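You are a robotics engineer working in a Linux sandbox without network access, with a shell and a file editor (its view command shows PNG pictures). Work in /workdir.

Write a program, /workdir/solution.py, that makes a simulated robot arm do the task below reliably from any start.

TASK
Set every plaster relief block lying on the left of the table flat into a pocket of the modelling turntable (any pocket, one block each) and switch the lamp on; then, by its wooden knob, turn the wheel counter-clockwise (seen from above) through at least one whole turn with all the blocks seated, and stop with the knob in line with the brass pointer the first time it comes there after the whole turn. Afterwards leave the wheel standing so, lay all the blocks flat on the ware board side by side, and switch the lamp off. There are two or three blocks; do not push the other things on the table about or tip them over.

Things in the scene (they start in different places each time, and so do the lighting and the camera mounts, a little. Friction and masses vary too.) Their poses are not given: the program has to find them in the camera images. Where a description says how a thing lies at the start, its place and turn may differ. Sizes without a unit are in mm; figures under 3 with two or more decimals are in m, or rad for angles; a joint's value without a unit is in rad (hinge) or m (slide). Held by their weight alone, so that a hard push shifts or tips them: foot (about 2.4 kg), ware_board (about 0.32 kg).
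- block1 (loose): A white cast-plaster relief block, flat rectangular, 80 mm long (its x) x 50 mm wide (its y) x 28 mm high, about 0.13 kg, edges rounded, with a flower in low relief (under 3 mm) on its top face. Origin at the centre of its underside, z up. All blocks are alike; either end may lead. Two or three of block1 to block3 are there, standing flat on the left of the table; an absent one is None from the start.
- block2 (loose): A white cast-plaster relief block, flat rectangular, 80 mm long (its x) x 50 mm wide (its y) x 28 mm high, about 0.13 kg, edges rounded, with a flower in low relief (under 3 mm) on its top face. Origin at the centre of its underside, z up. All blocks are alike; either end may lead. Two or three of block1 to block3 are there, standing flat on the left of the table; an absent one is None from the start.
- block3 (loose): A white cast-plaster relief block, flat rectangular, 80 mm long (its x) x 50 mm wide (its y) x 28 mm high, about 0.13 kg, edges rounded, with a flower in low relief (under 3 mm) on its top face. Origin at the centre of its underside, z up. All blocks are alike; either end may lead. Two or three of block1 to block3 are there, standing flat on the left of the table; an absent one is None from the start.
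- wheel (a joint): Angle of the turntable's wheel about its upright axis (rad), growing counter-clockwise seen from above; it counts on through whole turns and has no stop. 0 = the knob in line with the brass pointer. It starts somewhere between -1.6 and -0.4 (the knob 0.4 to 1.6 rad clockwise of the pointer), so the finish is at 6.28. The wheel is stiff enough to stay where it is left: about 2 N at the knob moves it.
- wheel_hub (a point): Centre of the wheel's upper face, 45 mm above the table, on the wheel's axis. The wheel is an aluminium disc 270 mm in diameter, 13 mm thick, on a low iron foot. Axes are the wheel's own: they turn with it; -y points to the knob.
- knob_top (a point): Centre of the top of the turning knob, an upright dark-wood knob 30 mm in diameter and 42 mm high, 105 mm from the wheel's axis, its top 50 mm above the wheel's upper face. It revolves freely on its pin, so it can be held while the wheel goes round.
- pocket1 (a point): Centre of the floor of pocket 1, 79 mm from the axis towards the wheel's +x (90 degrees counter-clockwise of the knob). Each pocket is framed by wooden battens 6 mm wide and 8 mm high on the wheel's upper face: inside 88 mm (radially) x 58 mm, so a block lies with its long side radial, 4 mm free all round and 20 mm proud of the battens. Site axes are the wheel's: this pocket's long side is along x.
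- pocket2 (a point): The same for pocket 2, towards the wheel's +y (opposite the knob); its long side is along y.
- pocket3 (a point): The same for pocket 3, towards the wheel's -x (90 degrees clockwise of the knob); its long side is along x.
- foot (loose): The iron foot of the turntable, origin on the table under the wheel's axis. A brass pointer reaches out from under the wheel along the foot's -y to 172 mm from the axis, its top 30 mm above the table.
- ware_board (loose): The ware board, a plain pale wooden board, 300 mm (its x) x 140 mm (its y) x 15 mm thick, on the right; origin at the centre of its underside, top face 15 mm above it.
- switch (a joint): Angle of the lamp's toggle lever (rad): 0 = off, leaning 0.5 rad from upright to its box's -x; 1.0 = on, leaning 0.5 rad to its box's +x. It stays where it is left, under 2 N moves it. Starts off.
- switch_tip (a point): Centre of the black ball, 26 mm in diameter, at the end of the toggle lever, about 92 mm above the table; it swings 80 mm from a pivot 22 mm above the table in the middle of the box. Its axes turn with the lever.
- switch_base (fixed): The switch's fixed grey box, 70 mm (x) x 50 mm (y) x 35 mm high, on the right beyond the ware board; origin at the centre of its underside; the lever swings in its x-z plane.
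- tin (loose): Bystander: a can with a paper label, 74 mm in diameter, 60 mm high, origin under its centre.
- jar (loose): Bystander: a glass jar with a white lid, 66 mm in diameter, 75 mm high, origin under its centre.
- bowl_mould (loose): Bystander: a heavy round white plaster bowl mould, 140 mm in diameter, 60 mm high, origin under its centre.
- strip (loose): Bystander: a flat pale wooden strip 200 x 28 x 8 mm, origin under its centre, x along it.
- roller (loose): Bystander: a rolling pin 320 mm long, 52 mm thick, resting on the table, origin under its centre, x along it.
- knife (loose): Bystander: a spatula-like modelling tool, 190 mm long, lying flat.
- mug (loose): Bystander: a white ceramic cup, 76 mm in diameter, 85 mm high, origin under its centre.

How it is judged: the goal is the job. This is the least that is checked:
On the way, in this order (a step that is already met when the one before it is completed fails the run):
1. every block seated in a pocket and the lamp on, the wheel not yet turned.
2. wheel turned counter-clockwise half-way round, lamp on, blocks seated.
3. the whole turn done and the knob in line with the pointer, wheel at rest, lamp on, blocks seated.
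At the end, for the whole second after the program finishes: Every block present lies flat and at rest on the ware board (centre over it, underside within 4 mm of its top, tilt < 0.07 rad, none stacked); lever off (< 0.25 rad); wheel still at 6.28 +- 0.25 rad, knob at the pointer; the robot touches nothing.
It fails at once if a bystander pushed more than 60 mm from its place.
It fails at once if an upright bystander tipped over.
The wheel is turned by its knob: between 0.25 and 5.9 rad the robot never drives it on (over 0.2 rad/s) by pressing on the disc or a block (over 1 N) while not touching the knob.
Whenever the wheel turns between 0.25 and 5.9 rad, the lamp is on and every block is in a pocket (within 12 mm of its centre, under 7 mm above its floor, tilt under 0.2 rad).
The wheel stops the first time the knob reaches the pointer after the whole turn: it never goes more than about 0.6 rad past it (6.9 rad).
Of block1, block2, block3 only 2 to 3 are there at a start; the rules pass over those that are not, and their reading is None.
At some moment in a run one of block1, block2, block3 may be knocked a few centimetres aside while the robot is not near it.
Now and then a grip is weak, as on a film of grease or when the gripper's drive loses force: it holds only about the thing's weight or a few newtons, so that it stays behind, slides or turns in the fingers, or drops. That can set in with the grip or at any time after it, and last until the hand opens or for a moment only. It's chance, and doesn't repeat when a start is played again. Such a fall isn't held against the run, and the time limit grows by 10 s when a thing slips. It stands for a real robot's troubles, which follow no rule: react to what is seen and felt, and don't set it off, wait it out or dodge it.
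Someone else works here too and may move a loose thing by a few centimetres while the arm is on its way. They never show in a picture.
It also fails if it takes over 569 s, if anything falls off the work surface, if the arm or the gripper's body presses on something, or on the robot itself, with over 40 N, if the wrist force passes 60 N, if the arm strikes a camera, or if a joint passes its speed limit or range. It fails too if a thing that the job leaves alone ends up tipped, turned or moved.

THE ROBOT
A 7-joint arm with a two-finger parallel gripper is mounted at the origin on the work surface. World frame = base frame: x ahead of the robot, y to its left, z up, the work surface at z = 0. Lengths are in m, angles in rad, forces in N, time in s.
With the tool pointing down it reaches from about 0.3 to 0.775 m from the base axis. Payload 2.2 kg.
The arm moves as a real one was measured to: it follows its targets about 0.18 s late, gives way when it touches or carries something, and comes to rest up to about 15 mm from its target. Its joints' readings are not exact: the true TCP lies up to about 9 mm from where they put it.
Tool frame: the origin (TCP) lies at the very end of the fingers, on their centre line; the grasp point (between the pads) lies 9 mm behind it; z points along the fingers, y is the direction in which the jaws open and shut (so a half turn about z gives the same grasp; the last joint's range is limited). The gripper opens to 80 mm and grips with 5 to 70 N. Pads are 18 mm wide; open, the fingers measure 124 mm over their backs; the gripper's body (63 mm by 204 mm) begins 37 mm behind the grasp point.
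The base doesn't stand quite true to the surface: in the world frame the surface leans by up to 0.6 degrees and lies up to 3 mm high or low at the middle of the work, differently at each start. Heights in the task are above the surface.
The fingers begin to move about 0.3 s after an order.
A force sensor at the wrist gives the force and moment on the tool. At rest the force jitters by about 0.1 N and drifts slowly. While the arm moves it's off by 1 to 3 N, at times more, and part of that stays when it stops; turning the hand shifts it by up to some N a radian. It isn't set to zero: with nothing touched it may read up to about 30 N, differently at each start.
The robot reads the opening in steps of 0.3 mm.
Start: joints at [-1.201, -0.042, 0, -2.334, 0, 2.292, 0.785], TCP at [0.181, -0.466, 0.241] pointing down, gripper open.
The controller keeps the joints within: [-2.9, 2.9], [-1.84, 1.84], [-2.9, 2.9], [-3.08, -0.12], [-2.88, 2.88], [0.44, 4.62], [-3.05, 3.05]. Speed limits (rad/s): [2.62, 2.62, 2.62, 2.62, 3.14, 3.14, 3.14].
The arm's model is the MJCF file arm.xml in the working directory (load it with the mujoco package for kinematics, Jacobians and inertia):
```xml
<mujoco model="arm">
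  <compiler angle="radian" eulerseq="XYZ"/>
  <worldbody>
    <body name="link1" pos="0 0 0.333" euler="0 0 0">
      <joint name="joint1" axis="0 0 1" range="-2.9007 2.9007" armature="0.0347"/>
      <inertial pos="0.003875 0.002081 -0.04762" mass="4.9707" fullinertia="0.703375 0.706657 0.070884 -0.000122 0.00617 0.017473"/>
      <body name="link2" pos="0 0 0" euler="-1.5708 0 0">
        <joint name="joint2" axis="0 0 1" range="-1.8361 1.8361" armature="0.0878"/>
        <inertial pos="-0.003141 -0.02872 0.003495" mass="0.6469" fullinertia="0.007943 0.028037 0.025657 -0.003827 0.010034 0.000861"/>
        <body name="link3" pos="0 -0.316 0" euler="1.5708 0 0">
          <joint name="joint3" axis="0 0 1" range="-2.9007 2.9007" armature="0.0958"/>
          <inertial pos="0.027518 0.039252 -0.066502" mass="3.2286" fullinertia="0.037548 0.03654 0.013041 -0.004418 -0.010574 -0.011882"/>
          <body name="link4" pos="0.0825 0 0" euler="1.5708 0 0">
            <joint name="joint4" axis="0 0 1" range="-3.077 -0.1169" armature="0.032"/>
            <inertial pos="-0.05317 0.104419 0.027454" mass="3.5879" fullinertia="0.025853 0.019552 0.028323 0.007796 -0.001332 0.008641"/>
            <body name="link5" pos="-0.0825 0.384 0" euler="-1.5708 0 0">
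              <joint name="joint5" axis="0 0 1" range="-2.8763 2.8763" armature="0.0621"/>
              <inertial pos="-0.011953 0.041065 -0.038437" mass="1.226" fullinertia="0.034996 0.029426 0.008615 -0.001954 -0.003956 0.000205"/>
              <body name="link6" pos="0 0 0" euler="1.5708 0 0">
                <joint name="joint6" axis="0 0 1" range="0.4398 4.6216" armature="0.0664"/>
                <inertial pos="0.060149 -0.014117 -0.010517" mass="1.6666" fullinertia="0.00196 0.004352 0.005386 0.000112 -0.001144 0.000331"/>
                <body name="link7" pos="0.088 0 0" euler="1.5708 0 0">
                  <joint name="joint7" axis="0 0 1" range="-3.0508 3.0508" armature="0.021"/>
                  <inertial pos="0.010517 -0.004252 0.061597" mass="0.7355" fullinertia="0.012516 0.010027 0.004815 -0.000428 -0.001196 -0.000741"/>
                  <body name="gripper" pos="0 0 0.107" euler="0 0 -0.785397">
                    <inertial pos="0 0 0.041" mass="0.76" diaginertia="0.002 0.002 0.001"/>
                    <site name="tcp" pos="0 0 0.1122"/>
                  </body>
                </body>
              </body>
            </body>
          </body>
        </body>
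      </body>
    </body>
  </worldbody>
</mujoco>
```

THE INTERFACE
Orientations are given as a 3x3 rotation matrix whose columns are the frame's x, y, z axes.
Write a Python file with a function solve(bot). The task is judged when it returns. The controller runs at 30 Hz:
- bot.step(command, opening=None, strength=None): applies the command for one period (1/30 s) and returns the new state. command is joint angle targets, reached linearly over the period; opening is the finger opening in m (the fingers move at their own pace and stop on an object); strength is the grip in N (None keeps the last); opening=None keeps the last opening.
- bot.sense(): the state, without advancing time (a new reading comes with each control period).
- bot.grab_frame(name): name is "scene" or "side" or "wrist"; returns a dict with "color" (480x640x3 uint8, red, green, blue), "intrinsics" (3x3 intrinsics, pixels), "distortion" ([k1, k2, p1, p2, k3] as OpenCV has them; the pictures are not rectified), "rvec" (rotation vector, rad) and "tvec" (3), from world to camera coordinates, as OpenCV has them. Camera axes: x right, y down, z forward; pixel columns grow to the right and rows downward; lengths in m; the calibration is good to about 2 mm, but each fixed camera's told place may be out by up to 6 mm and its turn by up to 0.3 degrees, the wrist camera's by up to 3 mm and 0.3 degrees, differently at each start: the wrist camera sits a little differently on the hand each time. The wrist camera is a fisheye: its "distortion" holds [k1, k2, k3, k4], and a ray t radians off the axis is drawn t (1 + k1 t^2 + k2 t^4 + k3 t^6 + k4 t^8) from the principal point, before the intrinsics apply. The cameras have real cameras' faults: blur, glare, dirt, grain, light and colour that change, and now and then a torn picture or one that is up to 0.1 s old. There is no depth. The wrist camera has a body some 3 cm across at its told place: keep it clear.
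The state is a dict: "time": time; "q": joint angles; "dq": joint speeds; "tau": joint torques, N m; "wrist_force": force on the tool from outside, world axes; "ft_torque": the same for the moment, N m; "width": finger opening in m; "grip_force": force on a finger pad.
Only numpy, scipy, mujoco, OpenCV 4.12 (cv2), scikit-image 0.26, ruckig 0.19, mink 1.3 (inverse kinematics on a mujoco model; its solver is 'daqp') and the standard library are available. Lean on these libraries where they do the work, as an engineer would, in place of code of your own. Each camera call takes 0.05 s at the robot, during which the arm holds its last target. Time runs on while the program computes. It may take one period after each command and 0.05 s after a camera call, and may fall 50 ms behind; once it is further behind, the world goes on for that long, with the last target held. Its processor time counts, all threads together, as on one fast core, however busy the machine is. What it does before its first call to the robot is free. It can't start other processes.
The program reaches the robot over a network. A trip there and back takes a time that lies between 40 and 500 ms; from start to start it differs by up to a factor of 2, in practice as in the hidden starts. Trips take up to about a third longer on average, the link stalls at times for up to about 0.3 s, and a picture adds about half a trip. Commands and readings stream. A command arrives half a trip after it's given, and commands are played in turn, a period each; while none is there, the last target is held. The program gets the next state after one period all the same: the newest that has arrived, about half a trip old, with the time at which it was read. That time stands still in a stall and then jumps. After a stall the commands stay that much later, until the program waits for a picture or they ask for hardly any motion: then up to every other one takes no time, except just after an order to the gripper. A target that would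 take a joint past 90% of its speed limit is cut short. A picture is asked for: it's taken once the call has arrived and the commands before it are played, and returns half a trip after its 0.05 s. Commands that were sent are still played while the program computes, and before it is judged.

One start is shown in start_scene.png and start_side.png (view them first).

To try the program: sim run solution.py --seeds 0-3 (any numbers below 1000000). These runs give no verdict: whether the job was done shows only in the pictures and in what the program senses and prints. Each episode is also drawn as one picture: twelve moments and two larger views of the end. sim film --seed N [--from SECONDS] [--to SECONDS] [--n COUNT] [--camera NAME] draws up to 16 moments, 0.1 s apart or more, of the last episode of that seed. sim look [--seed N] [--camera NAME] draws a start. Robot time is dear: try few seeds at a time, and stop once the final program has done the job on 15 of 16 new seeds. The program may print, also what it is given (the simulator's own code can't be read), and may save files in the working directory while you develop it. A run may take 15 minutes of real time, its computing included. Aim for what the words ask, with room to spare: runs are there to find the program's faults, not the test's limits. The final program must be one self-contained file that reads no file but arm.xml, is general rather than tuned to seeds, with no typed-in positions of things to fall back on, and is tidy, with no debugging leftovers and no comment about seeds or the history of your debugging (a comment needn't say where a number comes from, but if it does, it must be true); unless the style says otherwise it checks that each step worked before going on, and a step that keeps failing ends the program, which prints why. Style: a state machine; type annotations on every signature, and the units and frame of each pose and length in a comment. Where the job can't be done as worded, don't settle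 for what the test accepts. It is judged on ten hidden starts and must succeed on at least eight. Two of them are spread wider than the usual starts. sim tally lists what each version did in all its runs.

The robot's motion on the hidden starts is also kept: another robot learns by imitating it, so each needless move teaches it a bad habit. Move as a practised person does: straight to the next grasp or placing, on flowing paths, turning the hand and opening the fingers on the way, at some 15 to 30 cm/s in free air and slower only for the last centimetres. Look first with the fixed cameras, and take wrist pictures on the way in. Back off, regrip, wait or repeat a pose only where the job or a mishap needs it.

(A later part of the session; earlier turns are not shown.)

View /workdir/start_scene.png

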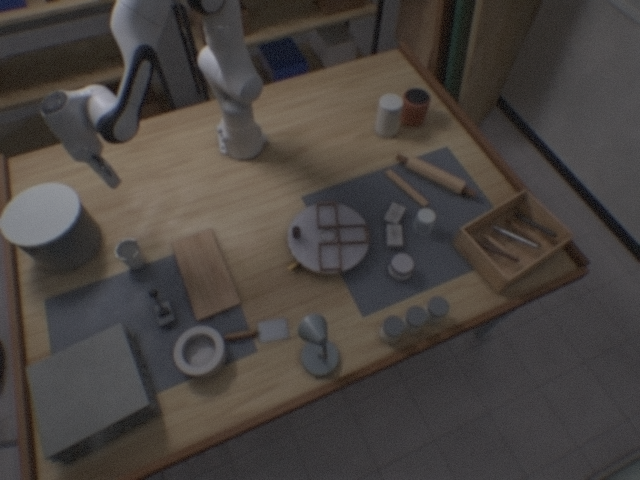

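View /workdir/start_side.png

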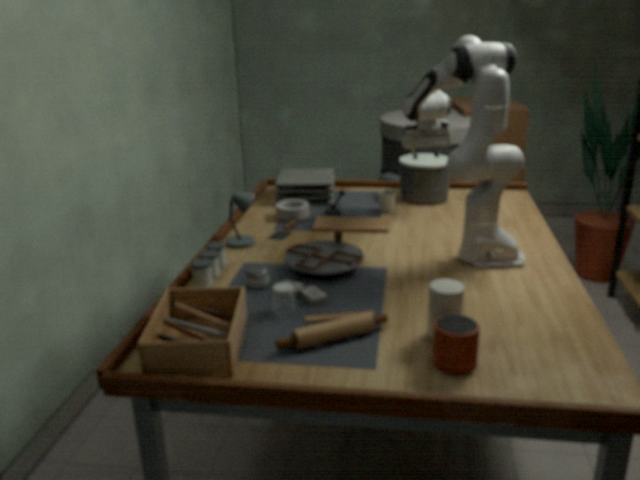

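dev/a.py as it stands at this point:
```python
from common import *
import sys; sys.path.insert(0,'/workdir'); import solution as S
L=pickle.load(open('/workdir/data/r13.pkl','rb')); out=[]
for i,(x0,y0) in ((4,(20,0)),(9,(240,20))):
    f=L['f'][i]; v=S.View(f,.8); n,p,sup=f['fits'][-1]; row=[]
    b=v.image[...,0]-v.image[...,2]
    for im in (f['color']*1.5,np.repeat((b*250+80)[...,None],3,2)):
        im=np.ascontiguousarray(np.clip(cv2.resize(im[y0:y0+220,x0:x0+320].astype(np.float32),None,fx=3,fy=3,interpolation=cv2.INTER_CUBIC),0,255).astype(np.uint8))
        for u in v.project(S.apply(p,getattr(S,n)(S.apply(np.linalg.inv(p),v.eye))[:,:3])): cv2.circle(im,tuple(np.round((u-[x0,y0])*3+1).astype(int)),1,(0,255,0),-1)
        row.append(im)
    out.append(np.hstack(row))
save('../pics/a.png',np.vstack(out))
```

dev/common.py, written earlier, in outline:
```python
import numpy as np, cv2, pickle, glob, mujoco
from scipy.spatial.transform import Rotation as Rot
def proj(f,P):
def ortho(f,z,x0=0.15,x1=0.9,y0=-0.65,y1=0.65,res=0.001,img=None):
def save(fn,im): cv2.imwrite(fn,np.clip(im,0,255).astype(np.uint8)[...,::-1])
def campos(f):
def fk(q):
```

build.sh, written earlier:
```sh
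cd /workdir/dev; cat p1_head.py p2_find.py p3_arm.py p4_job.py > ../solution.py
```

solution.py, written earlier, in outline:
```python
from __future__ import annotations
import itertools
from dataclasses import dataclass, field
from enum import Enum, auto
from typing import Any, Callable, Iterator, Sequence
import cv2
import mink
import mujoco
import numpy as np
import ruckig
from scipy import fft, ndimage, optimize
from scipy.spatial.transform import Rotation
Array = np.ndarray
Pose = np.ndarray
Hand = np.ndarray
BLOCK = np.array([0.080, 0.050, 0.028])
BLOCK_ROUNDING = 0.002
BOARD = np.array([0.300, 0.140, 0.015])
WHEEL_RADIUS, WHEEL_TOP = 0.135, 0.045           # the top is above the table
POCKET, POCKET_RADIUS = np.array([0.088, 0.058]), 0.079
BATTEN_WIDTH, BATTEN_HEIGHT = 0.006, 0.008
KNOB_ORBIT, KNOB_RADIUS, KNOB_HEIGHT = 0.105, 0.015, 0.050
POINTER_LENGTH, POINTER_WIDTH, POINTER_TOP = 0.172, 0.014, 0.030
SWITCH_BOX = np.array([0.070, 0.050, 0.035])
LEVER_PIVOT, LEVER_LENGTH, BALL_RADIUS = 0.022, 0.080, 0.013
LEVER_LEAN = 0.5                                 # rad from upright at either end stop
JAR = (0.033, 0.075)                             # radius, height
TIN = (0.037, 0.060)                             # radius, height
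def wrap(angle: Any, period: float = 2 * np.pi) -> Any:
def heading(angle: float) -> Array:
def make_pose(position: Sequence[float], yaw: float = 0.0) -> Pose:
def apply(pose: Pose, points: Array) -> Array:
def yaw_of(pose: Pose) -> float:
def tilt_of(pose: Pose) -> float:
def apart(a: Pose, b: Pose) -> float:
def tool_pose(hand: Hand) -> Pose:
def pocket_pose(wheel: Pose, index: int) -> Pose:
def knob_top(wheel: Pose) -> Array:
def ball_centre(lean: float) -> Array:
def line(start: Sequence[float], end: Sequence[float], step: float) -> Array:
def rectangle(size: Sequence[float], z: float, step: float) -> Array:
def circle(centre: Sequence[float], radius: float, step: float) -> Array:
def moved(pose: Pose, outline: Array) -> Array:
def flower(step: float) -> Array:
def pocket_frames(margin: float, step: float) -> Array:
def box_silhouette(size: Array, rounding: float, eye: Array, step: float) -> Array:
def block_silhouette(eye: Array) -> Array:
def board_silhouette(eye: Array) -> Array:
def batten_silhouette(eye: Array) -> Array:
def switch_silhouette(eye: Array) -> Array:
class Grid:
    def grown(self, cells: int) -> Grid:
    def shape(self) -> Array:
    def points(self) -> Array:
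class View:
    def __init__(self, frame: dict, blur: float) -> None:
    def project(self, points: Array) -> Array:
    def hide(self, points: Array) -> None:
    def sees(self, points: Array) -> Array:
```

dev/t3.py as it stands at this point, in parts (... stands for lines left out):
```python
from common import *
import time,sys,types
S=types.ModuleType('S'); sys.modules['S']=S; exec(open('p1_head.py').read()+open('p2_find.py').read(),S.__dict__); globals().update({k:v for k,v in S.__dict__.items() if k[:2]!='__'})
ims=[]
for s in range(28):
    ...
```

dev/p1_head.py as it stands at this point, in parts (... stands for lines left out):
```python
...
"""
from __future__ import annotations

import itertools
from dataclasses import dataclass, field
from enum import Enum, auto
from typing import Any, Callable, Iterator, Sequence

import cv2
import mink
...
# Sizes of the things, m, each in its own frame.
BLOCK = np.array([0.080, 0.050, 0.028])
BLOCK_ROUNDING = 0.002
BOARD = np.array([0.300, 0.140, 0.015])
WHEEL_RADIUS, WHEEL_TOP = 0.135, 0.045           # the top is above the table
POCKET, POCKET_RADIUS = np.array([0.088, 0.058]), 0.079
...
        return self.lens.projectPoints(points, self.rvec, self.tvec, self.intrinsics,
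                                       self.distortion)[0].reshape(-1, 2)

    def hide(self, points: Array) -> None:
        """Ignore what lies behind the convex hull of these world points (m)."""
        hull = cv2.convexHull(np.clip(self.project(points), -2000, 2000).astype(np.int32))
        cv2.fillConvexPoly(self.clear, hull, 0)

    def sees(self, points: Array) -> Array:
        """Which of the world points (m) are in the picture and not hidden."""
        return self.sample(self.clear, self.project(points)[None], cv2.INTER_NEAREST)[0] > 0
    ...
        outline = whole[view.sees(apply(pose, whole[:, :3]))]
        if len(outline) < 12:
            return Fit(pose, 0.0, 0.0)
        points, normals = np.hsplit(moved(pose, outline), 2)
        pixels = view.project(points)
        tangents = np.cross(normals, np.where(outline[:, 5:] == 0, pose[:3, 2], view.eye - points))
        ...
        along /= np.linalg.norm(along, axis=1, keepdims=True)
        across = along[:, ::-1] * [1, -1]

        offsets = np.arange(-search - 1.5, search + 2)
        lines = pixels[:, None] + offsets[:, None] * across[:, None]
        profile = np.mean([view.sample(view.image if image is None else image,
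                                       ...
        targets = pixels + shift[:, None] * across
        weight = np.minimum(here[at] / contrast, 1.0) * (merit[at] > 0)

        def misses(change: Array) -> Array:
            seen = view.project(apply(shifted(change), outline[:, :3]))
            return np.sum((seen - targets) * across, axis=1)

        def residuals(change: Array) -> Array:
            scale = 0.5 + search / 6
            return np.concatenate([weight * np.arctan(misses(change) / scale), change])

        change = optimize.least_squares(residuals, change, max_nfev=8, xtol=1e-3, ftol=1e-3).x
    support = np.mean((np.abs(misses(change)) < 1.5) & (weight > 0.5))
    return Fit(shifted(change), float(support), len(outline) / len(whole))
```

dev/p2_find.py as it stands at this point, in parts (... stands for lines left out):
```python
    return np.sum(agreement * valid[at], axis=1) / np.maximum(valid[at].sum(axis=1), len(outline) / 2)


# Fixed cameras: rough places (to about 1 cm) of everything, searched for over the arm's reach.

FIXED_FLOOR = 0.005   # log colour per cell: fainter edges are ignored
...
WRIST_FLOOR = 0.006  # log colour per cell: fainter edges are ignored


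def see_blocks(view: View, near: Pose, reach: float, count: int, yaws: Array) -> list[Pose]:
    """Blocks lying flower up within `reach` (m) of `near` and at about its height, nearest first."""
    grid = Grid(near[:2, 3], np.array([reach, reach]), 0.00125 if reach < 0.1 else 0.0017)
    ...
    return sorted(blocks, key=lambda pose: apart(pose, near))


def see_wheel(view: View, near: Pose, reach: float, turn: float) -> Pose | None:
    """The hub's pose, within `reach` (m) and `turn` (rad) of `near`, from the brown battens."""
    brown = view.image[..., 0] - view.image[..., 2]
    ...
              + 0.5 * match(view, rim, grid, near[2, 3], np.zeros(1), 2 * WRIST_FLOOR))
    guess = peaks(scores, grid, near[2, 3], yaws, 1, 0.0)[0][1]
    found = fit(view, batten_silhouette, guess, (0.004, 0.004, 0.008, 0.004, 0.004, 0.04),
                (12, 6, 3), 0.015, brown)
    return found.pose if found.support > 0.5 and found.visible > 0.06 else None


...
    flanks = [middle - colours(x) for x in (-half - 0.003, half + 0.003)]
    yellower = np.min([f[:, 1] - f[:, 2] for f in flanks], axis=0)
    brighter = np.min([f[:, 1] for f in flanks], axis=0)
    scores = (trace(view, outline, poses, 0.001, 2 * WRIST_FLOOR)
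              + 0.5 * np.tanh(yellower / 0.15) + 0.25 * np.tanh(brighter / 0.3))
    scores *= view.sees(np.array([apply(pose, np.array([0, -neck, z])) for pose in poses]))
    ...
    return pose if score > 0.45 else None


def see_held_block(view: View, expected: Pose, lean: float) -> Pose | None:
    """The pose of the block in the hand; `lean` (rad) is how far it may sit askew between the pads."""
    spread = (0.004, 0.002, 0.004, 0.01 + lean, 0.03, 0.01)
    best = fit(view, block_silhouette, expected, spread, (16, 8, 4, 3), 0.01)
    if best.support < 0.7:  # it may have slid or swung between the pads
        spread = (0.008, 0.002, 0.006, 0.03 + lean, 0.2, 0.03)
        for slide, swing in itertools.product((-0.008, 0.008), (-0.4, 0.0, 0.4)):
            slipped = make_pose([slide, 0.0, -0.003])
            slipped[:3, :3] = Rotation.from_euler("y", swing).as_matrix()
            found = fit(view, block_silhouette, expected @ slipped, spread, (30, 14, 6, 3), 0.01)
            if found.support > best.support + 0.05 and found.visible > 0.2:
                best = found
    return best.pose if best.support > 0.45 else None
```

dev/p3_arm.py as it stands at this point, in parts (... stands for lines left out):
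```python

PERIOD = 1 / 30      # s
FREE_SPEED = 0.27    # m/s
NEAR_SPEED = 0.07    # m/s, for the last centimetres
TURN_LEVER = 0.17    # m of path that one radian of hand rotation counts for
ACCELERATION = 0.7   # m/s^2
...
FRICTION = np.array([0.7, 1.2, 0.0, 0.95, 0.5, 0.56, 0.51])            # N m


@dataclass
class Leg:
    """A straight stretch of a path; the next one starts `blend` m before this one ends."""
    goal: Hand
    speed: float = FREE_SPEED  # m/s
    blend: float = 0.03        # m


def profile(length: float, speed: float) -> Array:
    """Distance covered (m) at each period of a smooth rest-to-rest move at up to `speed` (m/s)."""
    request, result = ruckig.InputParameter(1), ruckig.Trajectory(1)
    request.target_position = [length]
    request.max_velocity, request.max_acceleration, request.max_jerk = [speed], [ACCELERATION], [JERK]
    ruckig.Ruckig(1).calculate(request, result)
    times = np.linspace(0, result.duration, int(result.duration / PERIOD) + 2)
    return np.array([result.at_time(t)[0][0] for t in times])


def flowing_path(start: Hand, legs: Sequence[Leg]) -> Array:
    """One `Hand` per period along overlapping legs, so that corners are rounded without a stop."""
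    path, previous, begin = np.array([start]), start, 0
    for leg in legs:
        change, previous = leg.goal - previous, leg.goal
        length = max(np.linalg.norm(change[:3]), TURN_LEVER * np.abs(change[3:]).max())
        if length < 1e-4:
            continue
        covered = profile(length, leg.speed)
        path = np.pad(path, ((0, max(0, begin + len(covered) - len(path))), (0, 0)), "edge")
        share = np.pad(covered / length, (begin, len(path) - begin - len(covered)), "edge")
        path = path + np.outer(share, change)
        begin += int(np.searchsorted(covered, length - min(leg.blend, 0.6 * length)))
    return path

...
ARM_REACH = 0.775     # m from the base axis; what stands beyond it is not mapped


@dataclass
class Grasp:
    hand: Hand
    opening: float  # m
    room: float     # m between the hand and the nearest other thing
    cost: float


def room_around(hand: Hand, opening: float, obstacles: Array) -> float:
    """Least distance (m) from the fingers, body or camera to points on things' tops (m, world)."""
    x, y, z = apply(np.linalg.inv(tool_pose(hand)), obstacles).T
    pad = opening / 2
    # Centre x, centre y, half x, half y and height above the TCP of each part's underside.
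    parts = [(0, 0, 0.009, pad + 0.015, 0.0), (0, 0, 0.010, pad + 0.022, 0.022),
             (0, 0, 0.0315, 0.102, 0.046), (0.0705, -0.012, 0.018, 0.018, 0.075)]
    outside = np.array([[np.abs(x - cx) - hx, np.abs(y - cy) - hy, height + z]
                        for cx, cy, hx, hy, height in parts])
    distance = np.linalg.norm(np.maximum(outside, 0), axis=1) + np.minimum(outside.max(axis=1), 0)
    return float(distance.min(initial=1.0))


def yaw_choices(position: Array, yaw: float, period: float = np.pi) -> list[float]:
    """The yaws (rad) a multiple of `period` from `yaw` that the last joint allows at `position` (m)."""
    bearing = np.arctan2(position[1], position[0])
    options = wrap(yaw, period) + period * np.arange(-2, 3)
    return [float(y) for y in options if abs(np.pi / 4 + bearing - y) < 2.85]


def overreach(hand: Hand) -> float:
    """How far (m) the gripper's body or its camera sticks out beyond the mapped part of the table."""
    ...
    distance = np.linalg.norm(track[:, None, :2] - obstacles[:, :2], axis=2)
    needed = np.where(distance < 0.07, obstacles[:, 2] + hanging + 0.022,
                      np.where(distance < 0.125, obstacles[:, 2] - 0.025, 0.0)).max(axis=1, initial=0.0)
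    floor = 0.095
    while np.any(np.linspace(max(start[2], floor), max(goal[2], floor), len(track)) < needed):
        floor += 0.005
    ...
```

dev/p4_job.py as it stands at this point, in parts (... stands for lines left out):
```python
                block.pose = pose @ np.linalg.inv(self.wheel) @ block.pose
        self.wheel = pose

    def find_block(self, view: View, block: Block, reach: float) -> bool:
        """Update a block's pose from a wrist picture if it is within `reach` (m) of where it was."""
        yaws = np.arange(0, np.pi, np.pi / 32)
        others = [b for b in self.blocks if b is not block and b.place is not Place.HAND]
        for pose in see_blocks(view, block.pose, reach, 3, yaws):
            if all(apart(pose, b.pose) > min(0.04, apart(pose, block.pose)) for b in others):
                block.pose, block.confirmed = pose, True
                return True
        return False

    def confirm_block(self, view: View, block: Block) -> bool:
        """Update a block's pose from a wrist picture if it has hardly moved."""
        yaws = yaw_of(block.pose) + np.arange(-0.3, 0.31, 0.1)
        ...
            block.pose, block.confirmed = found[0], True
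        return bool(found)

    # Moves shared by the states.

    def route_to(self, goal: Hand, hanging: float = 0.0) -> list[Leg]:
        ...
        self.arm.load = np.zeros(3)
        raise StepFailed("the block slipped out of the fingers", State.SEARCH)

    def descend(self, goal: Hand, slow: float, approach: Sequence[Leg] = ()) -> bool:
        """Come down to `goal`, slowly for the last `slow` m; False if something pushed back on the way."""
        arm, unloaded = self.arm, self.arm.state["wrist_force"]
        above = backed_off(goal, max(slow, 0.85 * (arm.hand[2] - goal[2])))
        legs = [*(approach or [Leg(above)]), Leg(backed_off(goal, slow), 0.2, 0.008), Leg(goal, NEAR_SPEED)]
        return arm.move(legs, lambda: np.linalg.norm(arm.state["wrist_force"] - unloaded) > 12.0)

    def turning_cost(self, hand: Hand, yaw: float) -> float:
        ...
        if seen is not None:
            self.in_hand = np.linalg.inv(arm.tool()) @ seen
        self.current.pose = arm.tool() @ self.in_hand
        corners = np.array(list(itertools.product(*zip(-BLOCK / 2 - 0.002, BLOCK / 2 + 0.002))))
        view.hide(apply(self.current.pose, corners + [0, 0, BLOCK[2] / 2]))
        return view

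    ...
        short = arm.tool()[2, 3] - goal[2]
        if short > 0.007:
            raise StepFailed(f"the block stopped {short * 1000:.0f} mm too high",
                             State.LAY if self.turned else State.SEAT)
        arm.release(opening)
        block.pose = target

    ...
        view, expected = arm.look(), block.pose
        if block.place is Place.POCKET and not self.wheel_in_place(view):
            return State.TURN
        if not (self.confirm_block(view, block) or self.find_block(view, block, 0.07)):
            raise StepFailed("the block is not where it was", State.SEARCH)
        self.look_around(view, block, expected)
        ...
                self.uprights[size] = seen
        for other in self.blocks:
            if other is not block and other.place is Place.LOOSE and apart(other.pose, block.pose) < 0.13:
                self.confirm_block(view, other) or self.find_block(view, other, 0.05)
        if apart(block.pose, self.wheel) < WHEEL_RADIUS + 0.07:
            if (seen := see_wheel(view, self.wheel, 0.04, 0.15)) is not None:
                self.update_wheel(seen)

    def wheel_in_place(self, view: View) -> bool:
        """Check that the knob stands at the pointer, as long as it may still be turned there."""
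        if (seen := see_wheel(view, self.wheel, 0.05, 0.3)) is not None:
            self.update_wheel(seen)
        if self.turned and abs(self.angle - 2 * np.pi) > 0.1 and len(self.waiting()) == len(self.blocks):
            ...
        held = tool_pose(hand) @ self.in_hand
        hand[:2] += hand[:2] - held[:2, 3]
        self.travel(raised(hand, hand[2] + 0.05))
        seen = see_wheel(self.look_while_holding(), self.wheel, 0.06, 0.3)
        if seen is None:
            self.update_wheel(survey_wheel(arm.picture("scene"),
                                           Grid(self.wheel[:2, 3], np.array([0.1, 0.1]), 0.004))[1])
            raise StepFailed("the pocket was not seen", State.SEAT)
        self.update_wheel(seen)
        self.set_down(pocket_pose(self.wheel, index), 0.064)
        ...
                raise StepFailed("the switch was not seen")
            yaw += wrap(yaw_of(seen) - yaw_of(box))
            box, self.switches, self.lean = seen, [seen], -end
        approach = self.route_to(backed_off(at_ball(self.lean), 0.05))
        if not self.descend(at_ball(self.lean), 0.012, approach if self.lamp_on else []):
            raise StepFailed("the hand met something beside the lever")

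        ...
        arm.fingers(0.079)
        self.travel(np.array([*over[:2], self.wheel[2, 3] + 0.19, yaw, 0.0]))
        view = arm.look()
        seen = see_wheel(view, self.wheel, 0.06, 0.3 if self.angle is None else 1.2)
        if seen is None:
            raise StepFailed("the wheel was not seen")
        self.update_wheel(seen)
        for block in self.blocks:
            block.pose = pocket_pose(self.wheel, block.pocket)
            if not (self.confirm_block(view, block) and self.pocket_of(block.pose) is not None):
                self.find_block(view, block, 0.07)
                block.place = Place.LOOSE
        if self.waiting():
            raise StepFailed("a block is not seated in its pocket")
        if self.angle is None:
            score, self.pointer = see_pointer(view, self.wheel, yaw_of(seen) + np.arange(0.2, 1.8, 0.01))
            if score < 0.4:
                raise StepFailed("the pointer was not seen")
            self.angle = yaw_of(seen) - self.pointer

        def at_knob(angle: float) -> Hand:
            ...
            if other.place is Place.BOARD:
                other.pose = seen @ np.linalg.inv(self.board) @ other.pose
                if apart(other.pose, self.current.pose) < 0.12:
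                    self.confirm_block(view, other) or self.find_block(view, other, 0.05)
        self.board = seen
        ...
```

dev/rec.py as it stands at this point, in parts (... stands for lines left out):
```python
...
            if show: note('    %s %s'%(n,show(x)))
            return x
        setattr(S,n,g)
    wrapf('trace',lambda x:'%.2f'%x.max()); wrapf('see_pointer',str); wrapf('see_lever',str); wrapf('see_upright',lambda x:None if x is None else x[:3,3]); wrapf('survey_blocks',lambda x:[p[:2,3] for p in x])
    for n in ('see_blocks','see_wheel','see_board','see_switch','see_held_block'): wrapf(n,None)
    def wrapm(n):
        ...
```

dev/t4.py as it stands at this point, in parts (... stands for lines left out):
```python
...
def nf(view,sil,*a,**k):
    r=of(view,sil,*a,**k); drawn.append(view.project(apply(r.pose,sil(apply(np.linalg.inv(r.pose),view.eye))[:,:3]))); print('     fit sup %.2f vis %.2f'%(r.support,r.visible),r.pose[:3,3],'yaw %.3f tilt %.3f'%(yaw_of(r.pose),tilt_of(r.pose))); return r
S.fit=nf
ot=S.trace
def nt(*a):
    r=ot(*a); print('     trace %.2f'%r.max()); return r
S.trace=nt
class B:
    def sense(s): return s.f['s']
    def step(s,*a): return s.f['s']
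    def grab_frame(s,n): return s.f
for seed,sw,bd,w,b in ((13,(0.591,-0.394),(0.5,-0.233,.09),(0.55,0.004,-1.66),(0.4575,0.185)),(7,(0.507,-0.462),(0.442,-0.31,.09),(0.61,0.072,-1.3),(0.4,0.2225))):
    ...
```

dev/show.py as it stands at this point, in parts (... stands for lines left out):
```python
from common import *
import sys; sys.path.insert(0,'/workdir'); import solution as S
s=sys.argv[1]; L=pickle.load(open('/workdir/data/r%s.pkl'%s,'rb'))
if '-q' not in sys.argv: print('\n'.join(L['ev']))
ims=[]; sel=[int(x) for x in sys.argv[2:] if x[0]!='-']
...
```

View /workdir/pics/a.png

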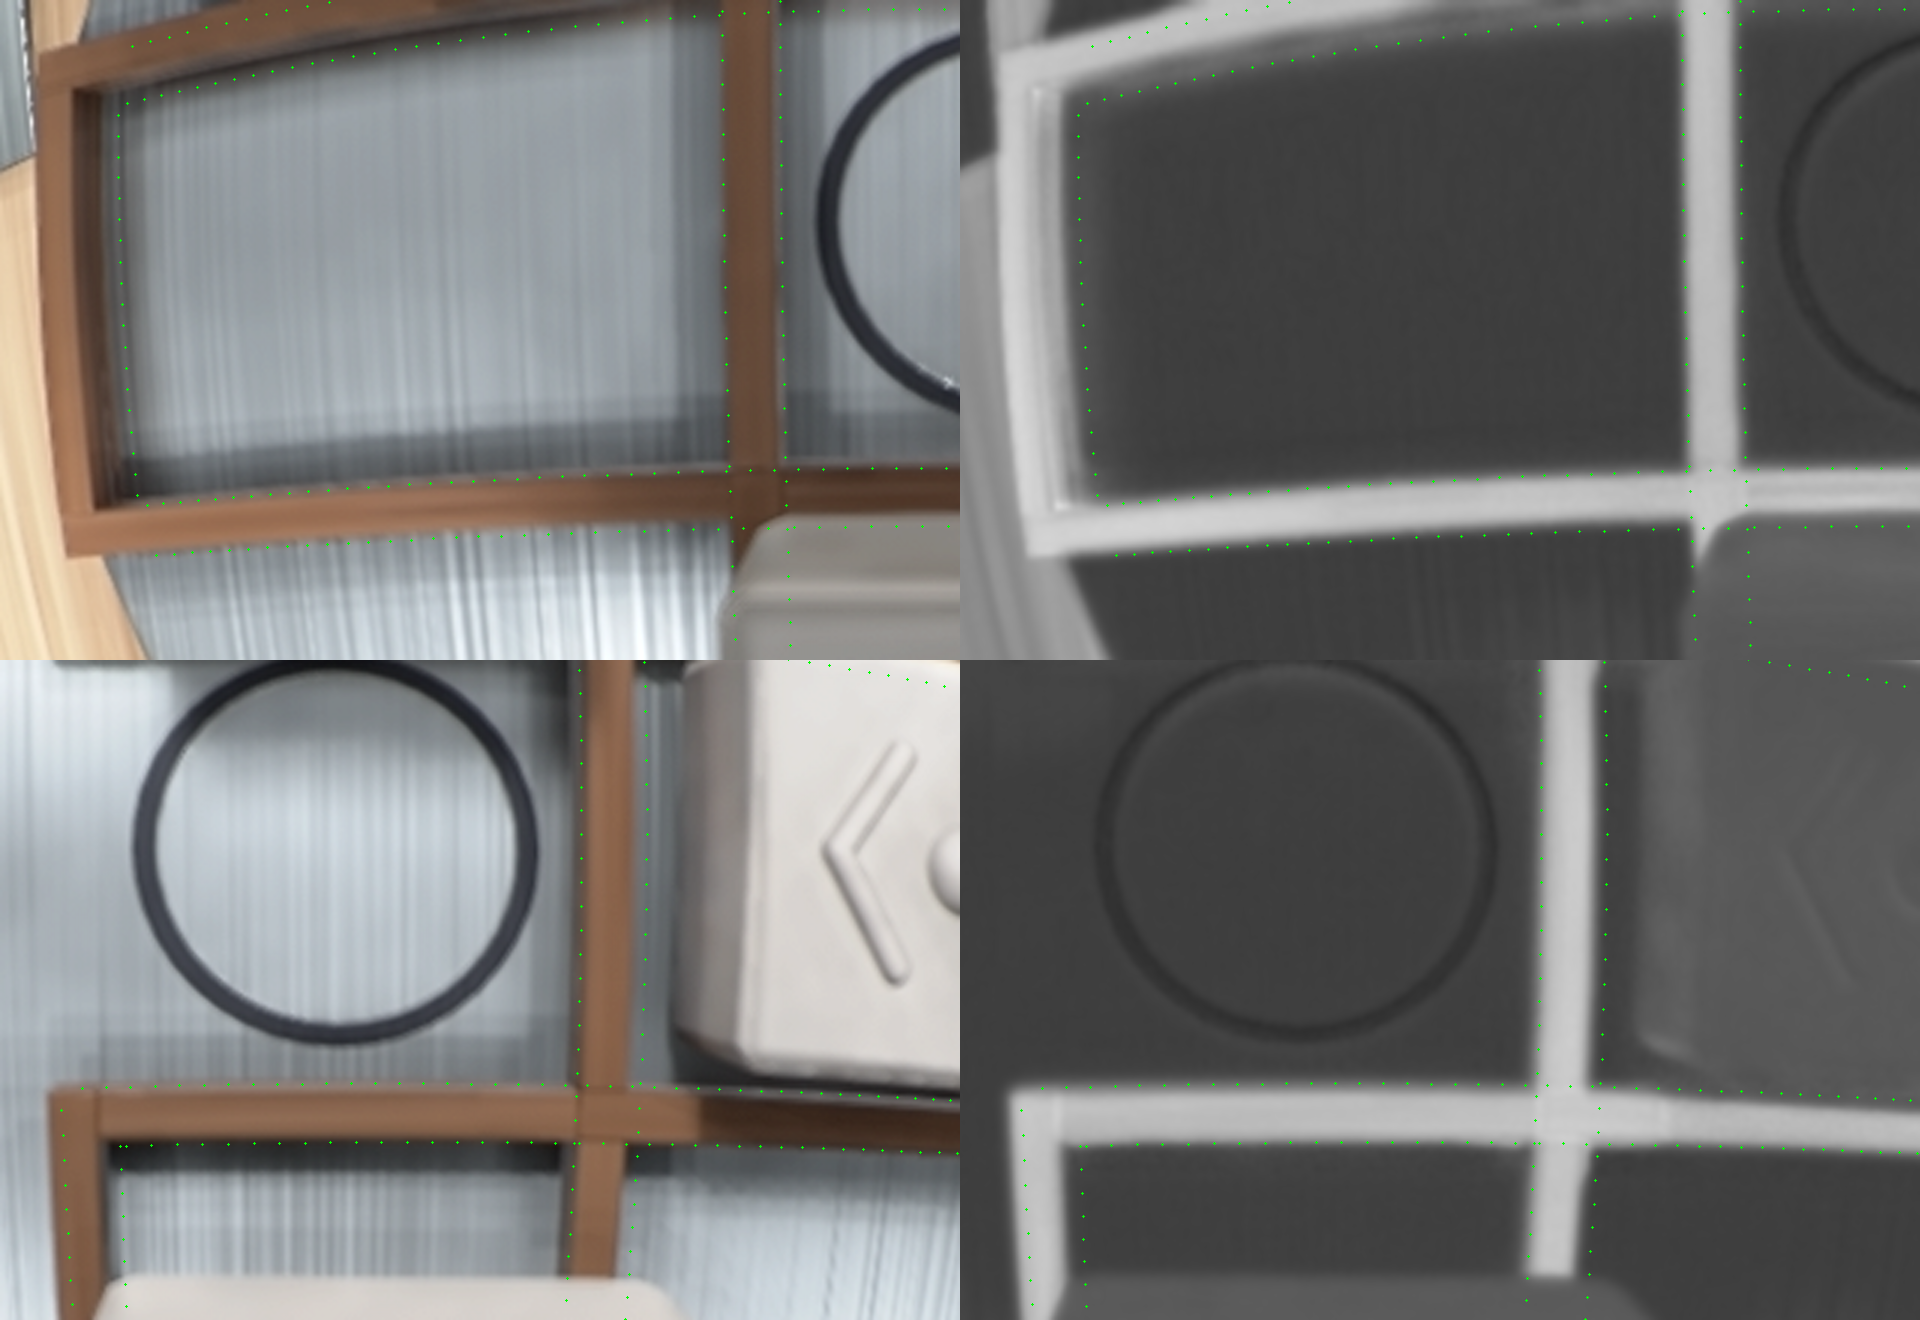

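```bash
cd /workdir/dev; python - <<'E'
s=open('p1_head.py').read()
a=s.index('        def misses(change'); b=s.index('    support = np.mean')
s=s[:a]+'''        def misses(change: Array) -> Array:
            seen = view.project(apply(shifted(change), outline[:, :3]))
            return np.sum((seen - targets) * across, axis=1)

        jacobian = optimize.approx_fprime(change, misses, 1e-3)
        miss_at_guess = misses(change) - jacobian @ change
        for scale in np.geomspace(search, 0.5 + search / 8, 8):  # px; outliers count less and less
            trust = weight / (1 + ((miss_at_guess + jacobian @ change) / scale) ** 2) ** 2
            weighted = jacobian.T * trust / 4
            change = -np.linalg.solve(weighted @ jacobian + np.eye(6), weighted @ miss_at_guess)
'''+s[b:]
a=s.index('        points, normals = np.hsplit'); b=s.index('        offsets = np.arange(-search')
s=s[:a]+'''        pixels, along = view.project_outline(outline, pose)
        across = along[:, ::-1] * [1, -1]

'''+s[b:]
s=s.replace('''    def hide(self, points''','''    def project_outline(self, outline: Array, pose: Pose) -> tuple[Array, Array]:
        """Pixels of an outline placed at `pose`, and the unit direction it runs in at each."""
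        points, normals = np.hsplit(moved(pose, outline), 2)
        tangents = np.cross(normals, np.where(outline[:, 5:] == 0, pose[:3, 2], self.eye - points))
        pixels, ahead = np.split(self.project(np.vstack([points, points + 1e-4 * tangents])), 2)
        return pixels, (ahead - pixels) / np.linalg.norm(ahead - pixels, axis=1, keepdims=True)

    @cached_property
    def edges(self) -> Array:
        """The picture's own edge field, at half size."""
        return edge_field(cv2.pyrDown(self.image), 0.003)

    def hide(self, points''')
s=s.replace("from enum import Enum, auto\nfrom typing import Any, Callable, Iterator, Sequence","from enum import Enum, auto\nfrom functools import cached_property\nfrom typing import Any, Callable, Sequence")
open('p1_head.py','w').write(s)

s=open('p2_find.py').read()
a=s.index('def trace'); b=s.index('# Fixed cameras')
s=s[:a]+'''def trace(view: View, outline: Array, pose: Pose) -> float:
    """How well (-1..1) the visible part of an outline at `pose` follows the picture's edges."""
    pixels, along = view.project_outline(outline, pose)
    seen = view.sample(view.clear, pixels[None], cv2.INTER_NEAREST)[0] > 0
    column, row = np.minimum(np.round(pixels[seen] / 2).astype(int), np.array(view.edges.shape[::-1]) - 1).T
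    agreement = view.edges[row, column] * (along[seen, 0] + 1j * along[seen, 1]) ** 2
    return float(agreement.real.sum() / max(seen.sum(), len(outline) / 3))


'''+s[b:]
a=s.index('def see_blocks'); b=s.index('def see_wheel')
s=s[:a]+'''def see_blocks(view: View, near: Pose, reach: float, count: int) -> list[Pose]:
    """Blocks lying flower up within `reach` (m) of `near` and at about its height, nearest first."""
    grid = Grid(near[:2, 3], np.array([reach, reach]), 0.00125 if reach < 0.1 else 0.0017)
    relief, yaws = flower(0.0015), np.arange(0, np.pi, np.pi / 32)
    scores = match(view, np.vstack([relief, rectangle(BLOCK, BLOCK[2], 0.002)]), grid, near[2, 3],
                   yaws, WRIST_FLOOR)
    blocks = []
    for score, guess in peaks(scores, grid, near[2, 3], yaws, count, 0.04):
        if score < 0.12:
            break
        found = fit(view, block_silhouette, guess, (0.004, 0.004, 0.008, 0.03, 0.03, 0.08),
                    (8, 5, 3), 0.012)
        if (found.support > 0.55 and np.abs(found.pose[:2, 3] - grid.centre).max() < reach - 0.004
                and trace(view, relief, found.pose) > 0.22):
            blocks.append(found.pose)
    return sorted(blocks, key=lambda pose: apart(pose, near))


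'''+s[b:]
s=s.replace("(12, 6, 3), 0.015, brown)","(12, 6, 3), 0.03, brown)").replace("found.support > 0.5 and found.visible > 0.06","found.support > 0.45 and found.visible > 0.06")
s=s.replace("scores = (trace(view, outline, poses, 0.001, 2 * WRIST_FLOOR)","scores = (np.array([trace(view, outline, pose) for pose in poses])")
a=s.index('def see_held_block')
s=s[:a]+'''def see_held_block(view: View, expected: Pose, lean: float) -> Pose | None:
    """The pose of the block in the hand; `lean` (rad) is how far it may sit askew between the pads."""
    relief = flower(0.002)

    def likeness(pose: Pose) -> float:
        silhouette = block_silhouette(apply(np.linalg.inv(pose), view.eye))
        return trace(view, relief, pose) + trace(view, silhouette, pose)

    def settled(slide: float, swing: float, loose: float) -> tuple[float, Fit]:
        """Fit from a start slid (m) along and swung (rad) about the line between the pads."""
        about = np.array([0.0, 0.0, 0.75 * BLOCK[2]])
        slip = make_pose(about)
        slip[:3, :3] = Rotation.from_euler("y", swing).as_matrix()
        spread = (0.004, 0.002, 0.003 * loose, 0.01 + lean, 0.02 * loose ** 2, 0.01)
        found = fit(view, block_silhouette, expected @ slip @ make_pose([slide, 0, 0] - about), spread,
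                    (round(10 * loose), 8, 4), 0.008)
        return likeness(found.pose), found

    score, best = settled(0.0, 0.0, 1.0)
    if score < 0.85:  # it may have slid or swung between the pads
        for slide, swing in itertools.product((-0.016, -0.008, 0.0, 0.008, 0.016), (0.0, -0.3, 0.3)):
            other_score, other = settled(slide, swing, 2.0)
            if other_score > score + 0.05:
                score, best = other_score, other
    return best.pose if score > 0.5 else None

'''
open('p2_find.py','w').write(s)

s=open('p3_arm.py').read()
a=s.index('@dataclass\nclass Leg'); b=s.index('def flowing_path')
s=s[:a]+'''@dataclass
class Leg:
    """A straight stretch of a path."""
    goal: Hand
    blend: float = 0.0  # m before its end at which the next leg starts
    slow: float = 0.0   # m at its end that are covered slowly


def profile(length: float, speed: float, slow: float = 0.0) -> Array:
    """Distance (m) at each period of a rest-to-rest move at `speed` (m/s), its last `slow` m gently."""
    def stretch(start: tuple[float, float], end: tuple[float, float], limit: float) -> ruckig.Trajectory:
        request, result = ruckig.InputParameter(1), ruckig.Trajectory(1)
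        request.current_position, request.current_velocity = [start[0]], [start[1]]
        request.target_position, request.target_velocity = [end[0]], [end[1]]
        request.max_velocity, request.max_acceleration, request.max_jerk = [limit], [ACCELERATION], [JERK]
        ruckig.Ruckig(1).calculate(request, result)
        return result

    if slow and length > slow + 0.012:
        handover = (length - slow, NEAR_SPEED)
        parts = [stretch((0, 0), handover, speed), stretch(handover, (length, 0), NEAR_SPEED)]
    else:
        parts = [stretch((0, 0), (length, 0), NEAR_SPEED if slow else speed)]
    duration, first = sum(part.duration for part in parts), parts[0].duration
    return np.array([(parts[0].at_time(t) if t <= first else parts[-1].at_time(t - first))[0][0]
                     for t in np.linspace(0, duration, int(duration / PERIOD) + 2)])


'''+s[b:]
s=s.replace("profile(length, leg.speed)","profile(length, FREE_SPEED, leg.slow)").replace("length - min(leg.blend, 0.6 * length)","length - leg.blend - 1e-6")
s=s.replace("NEAR_SPEED = 0.07 ","NEAR_SPEED = 0.06 ")
a=s.index('    floor = 0.095')
s=s[:a]+'''    if np.linalg.norm((goal - start)[:2]) < 0.01 and abs(goal[3] - start[3]) < 0.1:
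        return [Leg(goal)]
    floor = 0.095
    while np.any(np.linspace(max(start[2], floor), max(goal[2], floor), len(track)) < needed):
        floor += 0.005
    heights = np.linspace(max(start[2], floor), max(goal[2], floor), len(stops))
    rise = heights[0] - start[2]
    legs = [Leg(backed_off(start, rise), min(0.04, 0.6 * rise))]
    legs += [Leg(raised(stop, z), 0.055) for stop, z in zip(stops[1:], heights[1:])]
    legs[-1].blend = 0.035
    return legs + [Leg(goal)]

'''
open('p3_arm.py','w').write(s)

s=open('p4_job.py').read()
a=s.index('        above = backed_off(goal, max(slow'); b=s.index('        return arm.move(legs, lambda')
s=s[:a]+'''        legs = list(approach) or [Leg(backed_off(goal, max(slow, arm.hand[2] - goal[2])), 0.012)]
        legs.append(Leg(goal, slow=slow))
'''+s[b:]
s=s.replace("        approach = self.route_to(backed_off(at_ball(self.lean), 0.05))\n","        approach = self.route_to(backed_off(at_ball(self.lean), 0.05))[:-1]\n        approach[-1].blend = 0.015\n")
s=s.replace("        approach = self.route_to(backed_off(at_ball(self.lean), 0.05))[:-1]\n        approach[-1].blend = 0.015\n        if not self.descend(at_ball(self.lean), 0.012, approach if self.lamp_on else []):",
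"        if not self.descend(at_ball(self.lean), 0.012):")
s=s.replace("def descend(self, goal: Hand, slow: float, approach: Sequence[Leg] = ())","def descend(self, goal: Hand, slow: float)")
s=s.replace('''        legs = list(approach) or [Leg(backed_off(goal, max(slow, arm.hand[2] - goal[2])), 0.012)]
        legs.append(Leg(goal, slow=slow))
''','''        if np.linalg.norm(goal[:2] - arm.hand[:2]) > 0.2:
            legs = self.route_to(backed_off(goal, 0.05))[:-1]
        else:
            legs = [Leg(backed_off(goal, max(slow, arm.hand[2] - goal[2])))]
        legs[-1].blend = float(np.clip(0.3 * (legs[-1].goal[2] - goal[2]) - 0.005, 0.003, 0.04))
        legs.append(Leg(goal, slow=slow))
''')
s=s.replace('''        yaws = np.arange(0, np.pi, np.pi / 32)
        others''','''        others''').replace("see_blocks(view, block.pose, reach, 3, yaws)","see_blocks(view, block.pose, reach, 2 if reach < 0.1 else 5)")
a=s.index('    def confirm_block'); b=s.index('    # Moves shared')
s=s[:a]+s[b:]
s=s.replace("if not (self.confirm_block(view, block) or self.find_block(view, block, 0.07)):","if not self.find_block(view, block, 0.07):")
s=s.replace("self.confirm_block(view, other) or self.find_block(view, other, 0.05)","self.find_block(view, other, 0.055)")
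s=s.replace('''            if not (self.confirm_block(view, block) and self.pocket_of(block.pose) is not None):
                self.find_block(view, block, 0.07)
''','''            if not self.find_block(view, block, 0.055) or self.pocket_of(block.pose) is None:
''')
s=s.replace("see_wheel(view, self.wheel, 0.04, 0.15)","self.see_wheel(view, 0.15)").replace("see_wheel(view, self.wheel, 0.05, 0.3)","self.see_wheel(view, 0.3)")
open('p4_job.py','w').write(s)
s=open('p4_job.py').read()
s=s.replace('''    def find_block(self''','''    def find_wheel(self, view: View, turn: float = 0.3) -> bool:
        """Update the wheel's pose from a wrist picture if it has turned by less than `turn` (rad)."""
        bare = view.without([apply(b.pose, BLOCK_CORNERS) for b in self.blocks if b.place is Place.POCKET])
        seen = see_wheel(bare, self.wheel, 0.06, turn) or None
        if seen is not None:
            self.update_wheel(seen)
        return seen is not None

    def find_block(self''').replace("0.06, turn) or None","0.06, turn)")
s=s.replace('''            if (seen := self.see_wheel(view, 0.15)) is not None:
                self.update_wheel(seen)''','''            self.find_wheel(view, 0.15)''')
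s=s.replace('''        if (seen := self.see_wheel(view, 0.3)) is not None:
            self.update_wheel(seen)''','''        self.find_wheel(view)''')
s=s.replace('''        seen = see_wheel(self.look_while_holding(), self.wheel, 0.06, 0.3)
        if seen is None:''','''        if not self.find_wheel(self.look_while_holding()):''').replace('''State.SEAT)
        self.update_wheel(seen)
''','''State.SEAT)
''')
s=s.replace('''        seen = see_wheel(view, self.wheel, 0.06, 0.3 if self.angle is None else 1.2)
        if seen is None:
            raise StepFailed("the wheel was not seen")
        self.update_wheel(seen)
''','''        if not (self.find_wheel(view) or self.find_wheel(view, 1.2)):
            raise StepFailed("the wheel was not seen")
''').replace("yaw_of(seen) + np.arange(0.2","yaw_of(self.wheel) + np.arange(0.2").replace("self.angle = yaw_of(seen) - self.pointer","self.angle = yaw_of(self.wheel) - self.pointer")
s=s.replace('''        corners = np.array(list(itertools.product(*zip(-BLOCK / 2 - 0.002, BLOCK / 2 + 0.002))))
        view.hide(apply(self.current.pose, corners + [0, 0, BLOCK[2] / 2]))''','''        view.hide(apply(self.current.pose, BLOCK_CORNERS))''')
open('p4_job.py','w').write(s)
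s=open('p1_head.py').read()
s=s.replace("BOARD = np","BLOCK_CORNERS = np.array(list(itertools.product((-0.041, 0.041), (-0.026, 0.026), (0.0, 0.029))))\nBOARD = np",1)
s=s.replace('''    def sees(self''','''    def without(self, hulls: Sequence[Array]) -> View:
        """A copy of the view in which these hulls of world points (m) are hidden too."""
        view = copy.copy(self)
        view.clear = self.clear.copy()
        for points in hulls:
            view.hide(points)
        return view

    def sees(self''').replace("import itertools","import copy\nimport itertools")
open('p1_head.py','w').write(s)
s=open('rec.py').read()
s=s.replace("wrapf('trace',lambda x:'%.2f'%x.max());","ot=S.trace\n    def tr(v,o,p):\n        x=ot(v,o,p)\n        if o[0,2]>-0.014 or len(o)>90: r.ev[-1]+=' tr %.2f'%x\n        return x\n    S.trace=tr\n   ")
open('rec.py','w').write(s)
E
sh build.sh
cat > replay.py <<'E'
# re-run the recorded perception calls with the current code
from common import *
import sys,time; sys.path.insert(0,'/workdir'); import solution as S
np.set_printoptions(precision=4,suppress=True)
names=sys.argv[1].split(','); line=[]
of=S.fit
def nf(*a,**k):
    x=of(*a,**k); line.append('[sup %.2f vis %.2f]'%(x.support,x.visible)); return x
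S.fit=nf
ot=S.trace
def tr(v,o,p):
    x=ot(v,o,p)
    if o[0,2]>-0.014 or len(o)>90: line.append('%.2f'%x)
    return x
S.trace=tr
def sh(x):
    if isinstance(x,list): return [sh(a) for a in x]
    if isinstance(x,np.ndarray): return '%s y%.3f t%.3f'%(x[:3,3],S.yaw_of(x),S.tilt_of(x))
    return x
for s in sys.argv[2:]:
    L=pickle.load(open('/workdir/data/r%s.pkl'%s,'rb'))
    for i,f in enumerate(L['f']):
        for n,a,clear in f['calls']:
            if n in names:
                v=S.View(f,0.8); v.clear=clear; line.clear(); t=time.time()
                x=getattr(S,n)(v,*a[:getattr(S,n).__code__.co_argcount-1]); print(s,i,n[4:],sh(x),' '.join(line[:7]),len(line),'%.2fs'%(time.time()-t))
E
python replay.py see_blocks,see_wheel,see_held_block 13
```

```text
13 3 blocks ['[0.4439 0.1714 0.0049] y1.689 t0.008'] [sup 0.66 vis 1.00] 0.28 2 0.03s
13 3 blocks ['[ 0.4521  0.2832 -0.0008] y1.477 t0.005'] [sup 0.95 vis 0.68] 0.61 2 0.02s
13 3 wheel [0.5559 0.0052 0.0477] y-1.698 t0.000 [sup 0.79 vis 0.14] 1 0.02s
13 4 held_block [0.5636 0.0704 0.0994] y1.441 t0.042 [sup 0.66 vis 0.63] 0.06 0.59 [sup 0.83 vis 0.72] 0.17 0.61 [sup 0.88 vis 0.71] 48 0.10s
13 4 wheel None [sup 0.43 vis 0.45] 1 0.04s
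13 5 held_block [0.5599 0.0737 0.1011] y1.457 t0.050 [sup 0.71 vis 0.64] 0.04 0.67 [sup 0.84 vis 0.76] -0.01 0.66 [sup 0.64 vis 0.71] 48 0.10s
13 5 wheel [0.5542 0.0037 0.0517] y-1.690 t0.000 [sup 0.63 vis 0.37] 1 0.03s
13 6 blocks ['[0.5756 0.3117 0.0062] y2.082 t0.007'] [sup 0.95 vis 1.00] 0.65 2 0.02s
13 6 blocks ['[0.4552 0.2792 0.0062] y1.460 t0.016'] [sup 0.98 vis 0.72] 0.33 2 0.02s
13 7 held_block [ 0.6399 -0.009   0.1093] y3.032 t0.004 [sup 0.92 vis 0.60] 0.44 0.72 3 0.01s
13 7 wheel [0.5569 0.0038 0.0509] y-1.695 t0.000 [sup 0.74 vis 0.15] 1 0.03s
13 8 blocks ['[0.4559 0.2818 0.0059] y1.470 t0.015'] [sup 1.00 vis 1.00] 0.67 2 0.02s
13 9 held_block [ 0.5481 -0.0745  0.1   ] y1.443 t0.009 [sup 0.94 vis 0.61] 0.45 0.74 3 0.01s
13 9 wheel None [sup 0.40 vis 0.48] 1 0.03s
13 11 held_block [ 0.5475 -0.0703  0.0956] y1.503 t0.012 [sup 0.92 vis 0.61] 0.42 0.77 3 0.01s
13 11 wheel None [sup 0.42 vis 0.49] 1 0.03s
13 13 held_block [ 0.547  -0.0703  0.0964] y1.504 t0.017 [sup 0.90 vis 0.61] 0.44 0.75 3 0.01s
13 13 wheel None [sup 0.41 vis 0.49] 1 0.03s
13 15 held_block [ 0.5465 -0.0702  0.0963] y1.503 t0.017 [sup 0.92 vis 0.61] 0.43 0.74 3 0.01s
13 15 wheel None [sup 0.45 vis 0.49] 1 0.03s
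13 17 held_block [ 0.5464 -0.0702  0.0964] y1.503 t0.017 [sup 0.91 vis 0.60] 0.44 0.74 3 0.01s
13 17 wheel None [sup 0.43 vis 0.49] 1 0.03s
```

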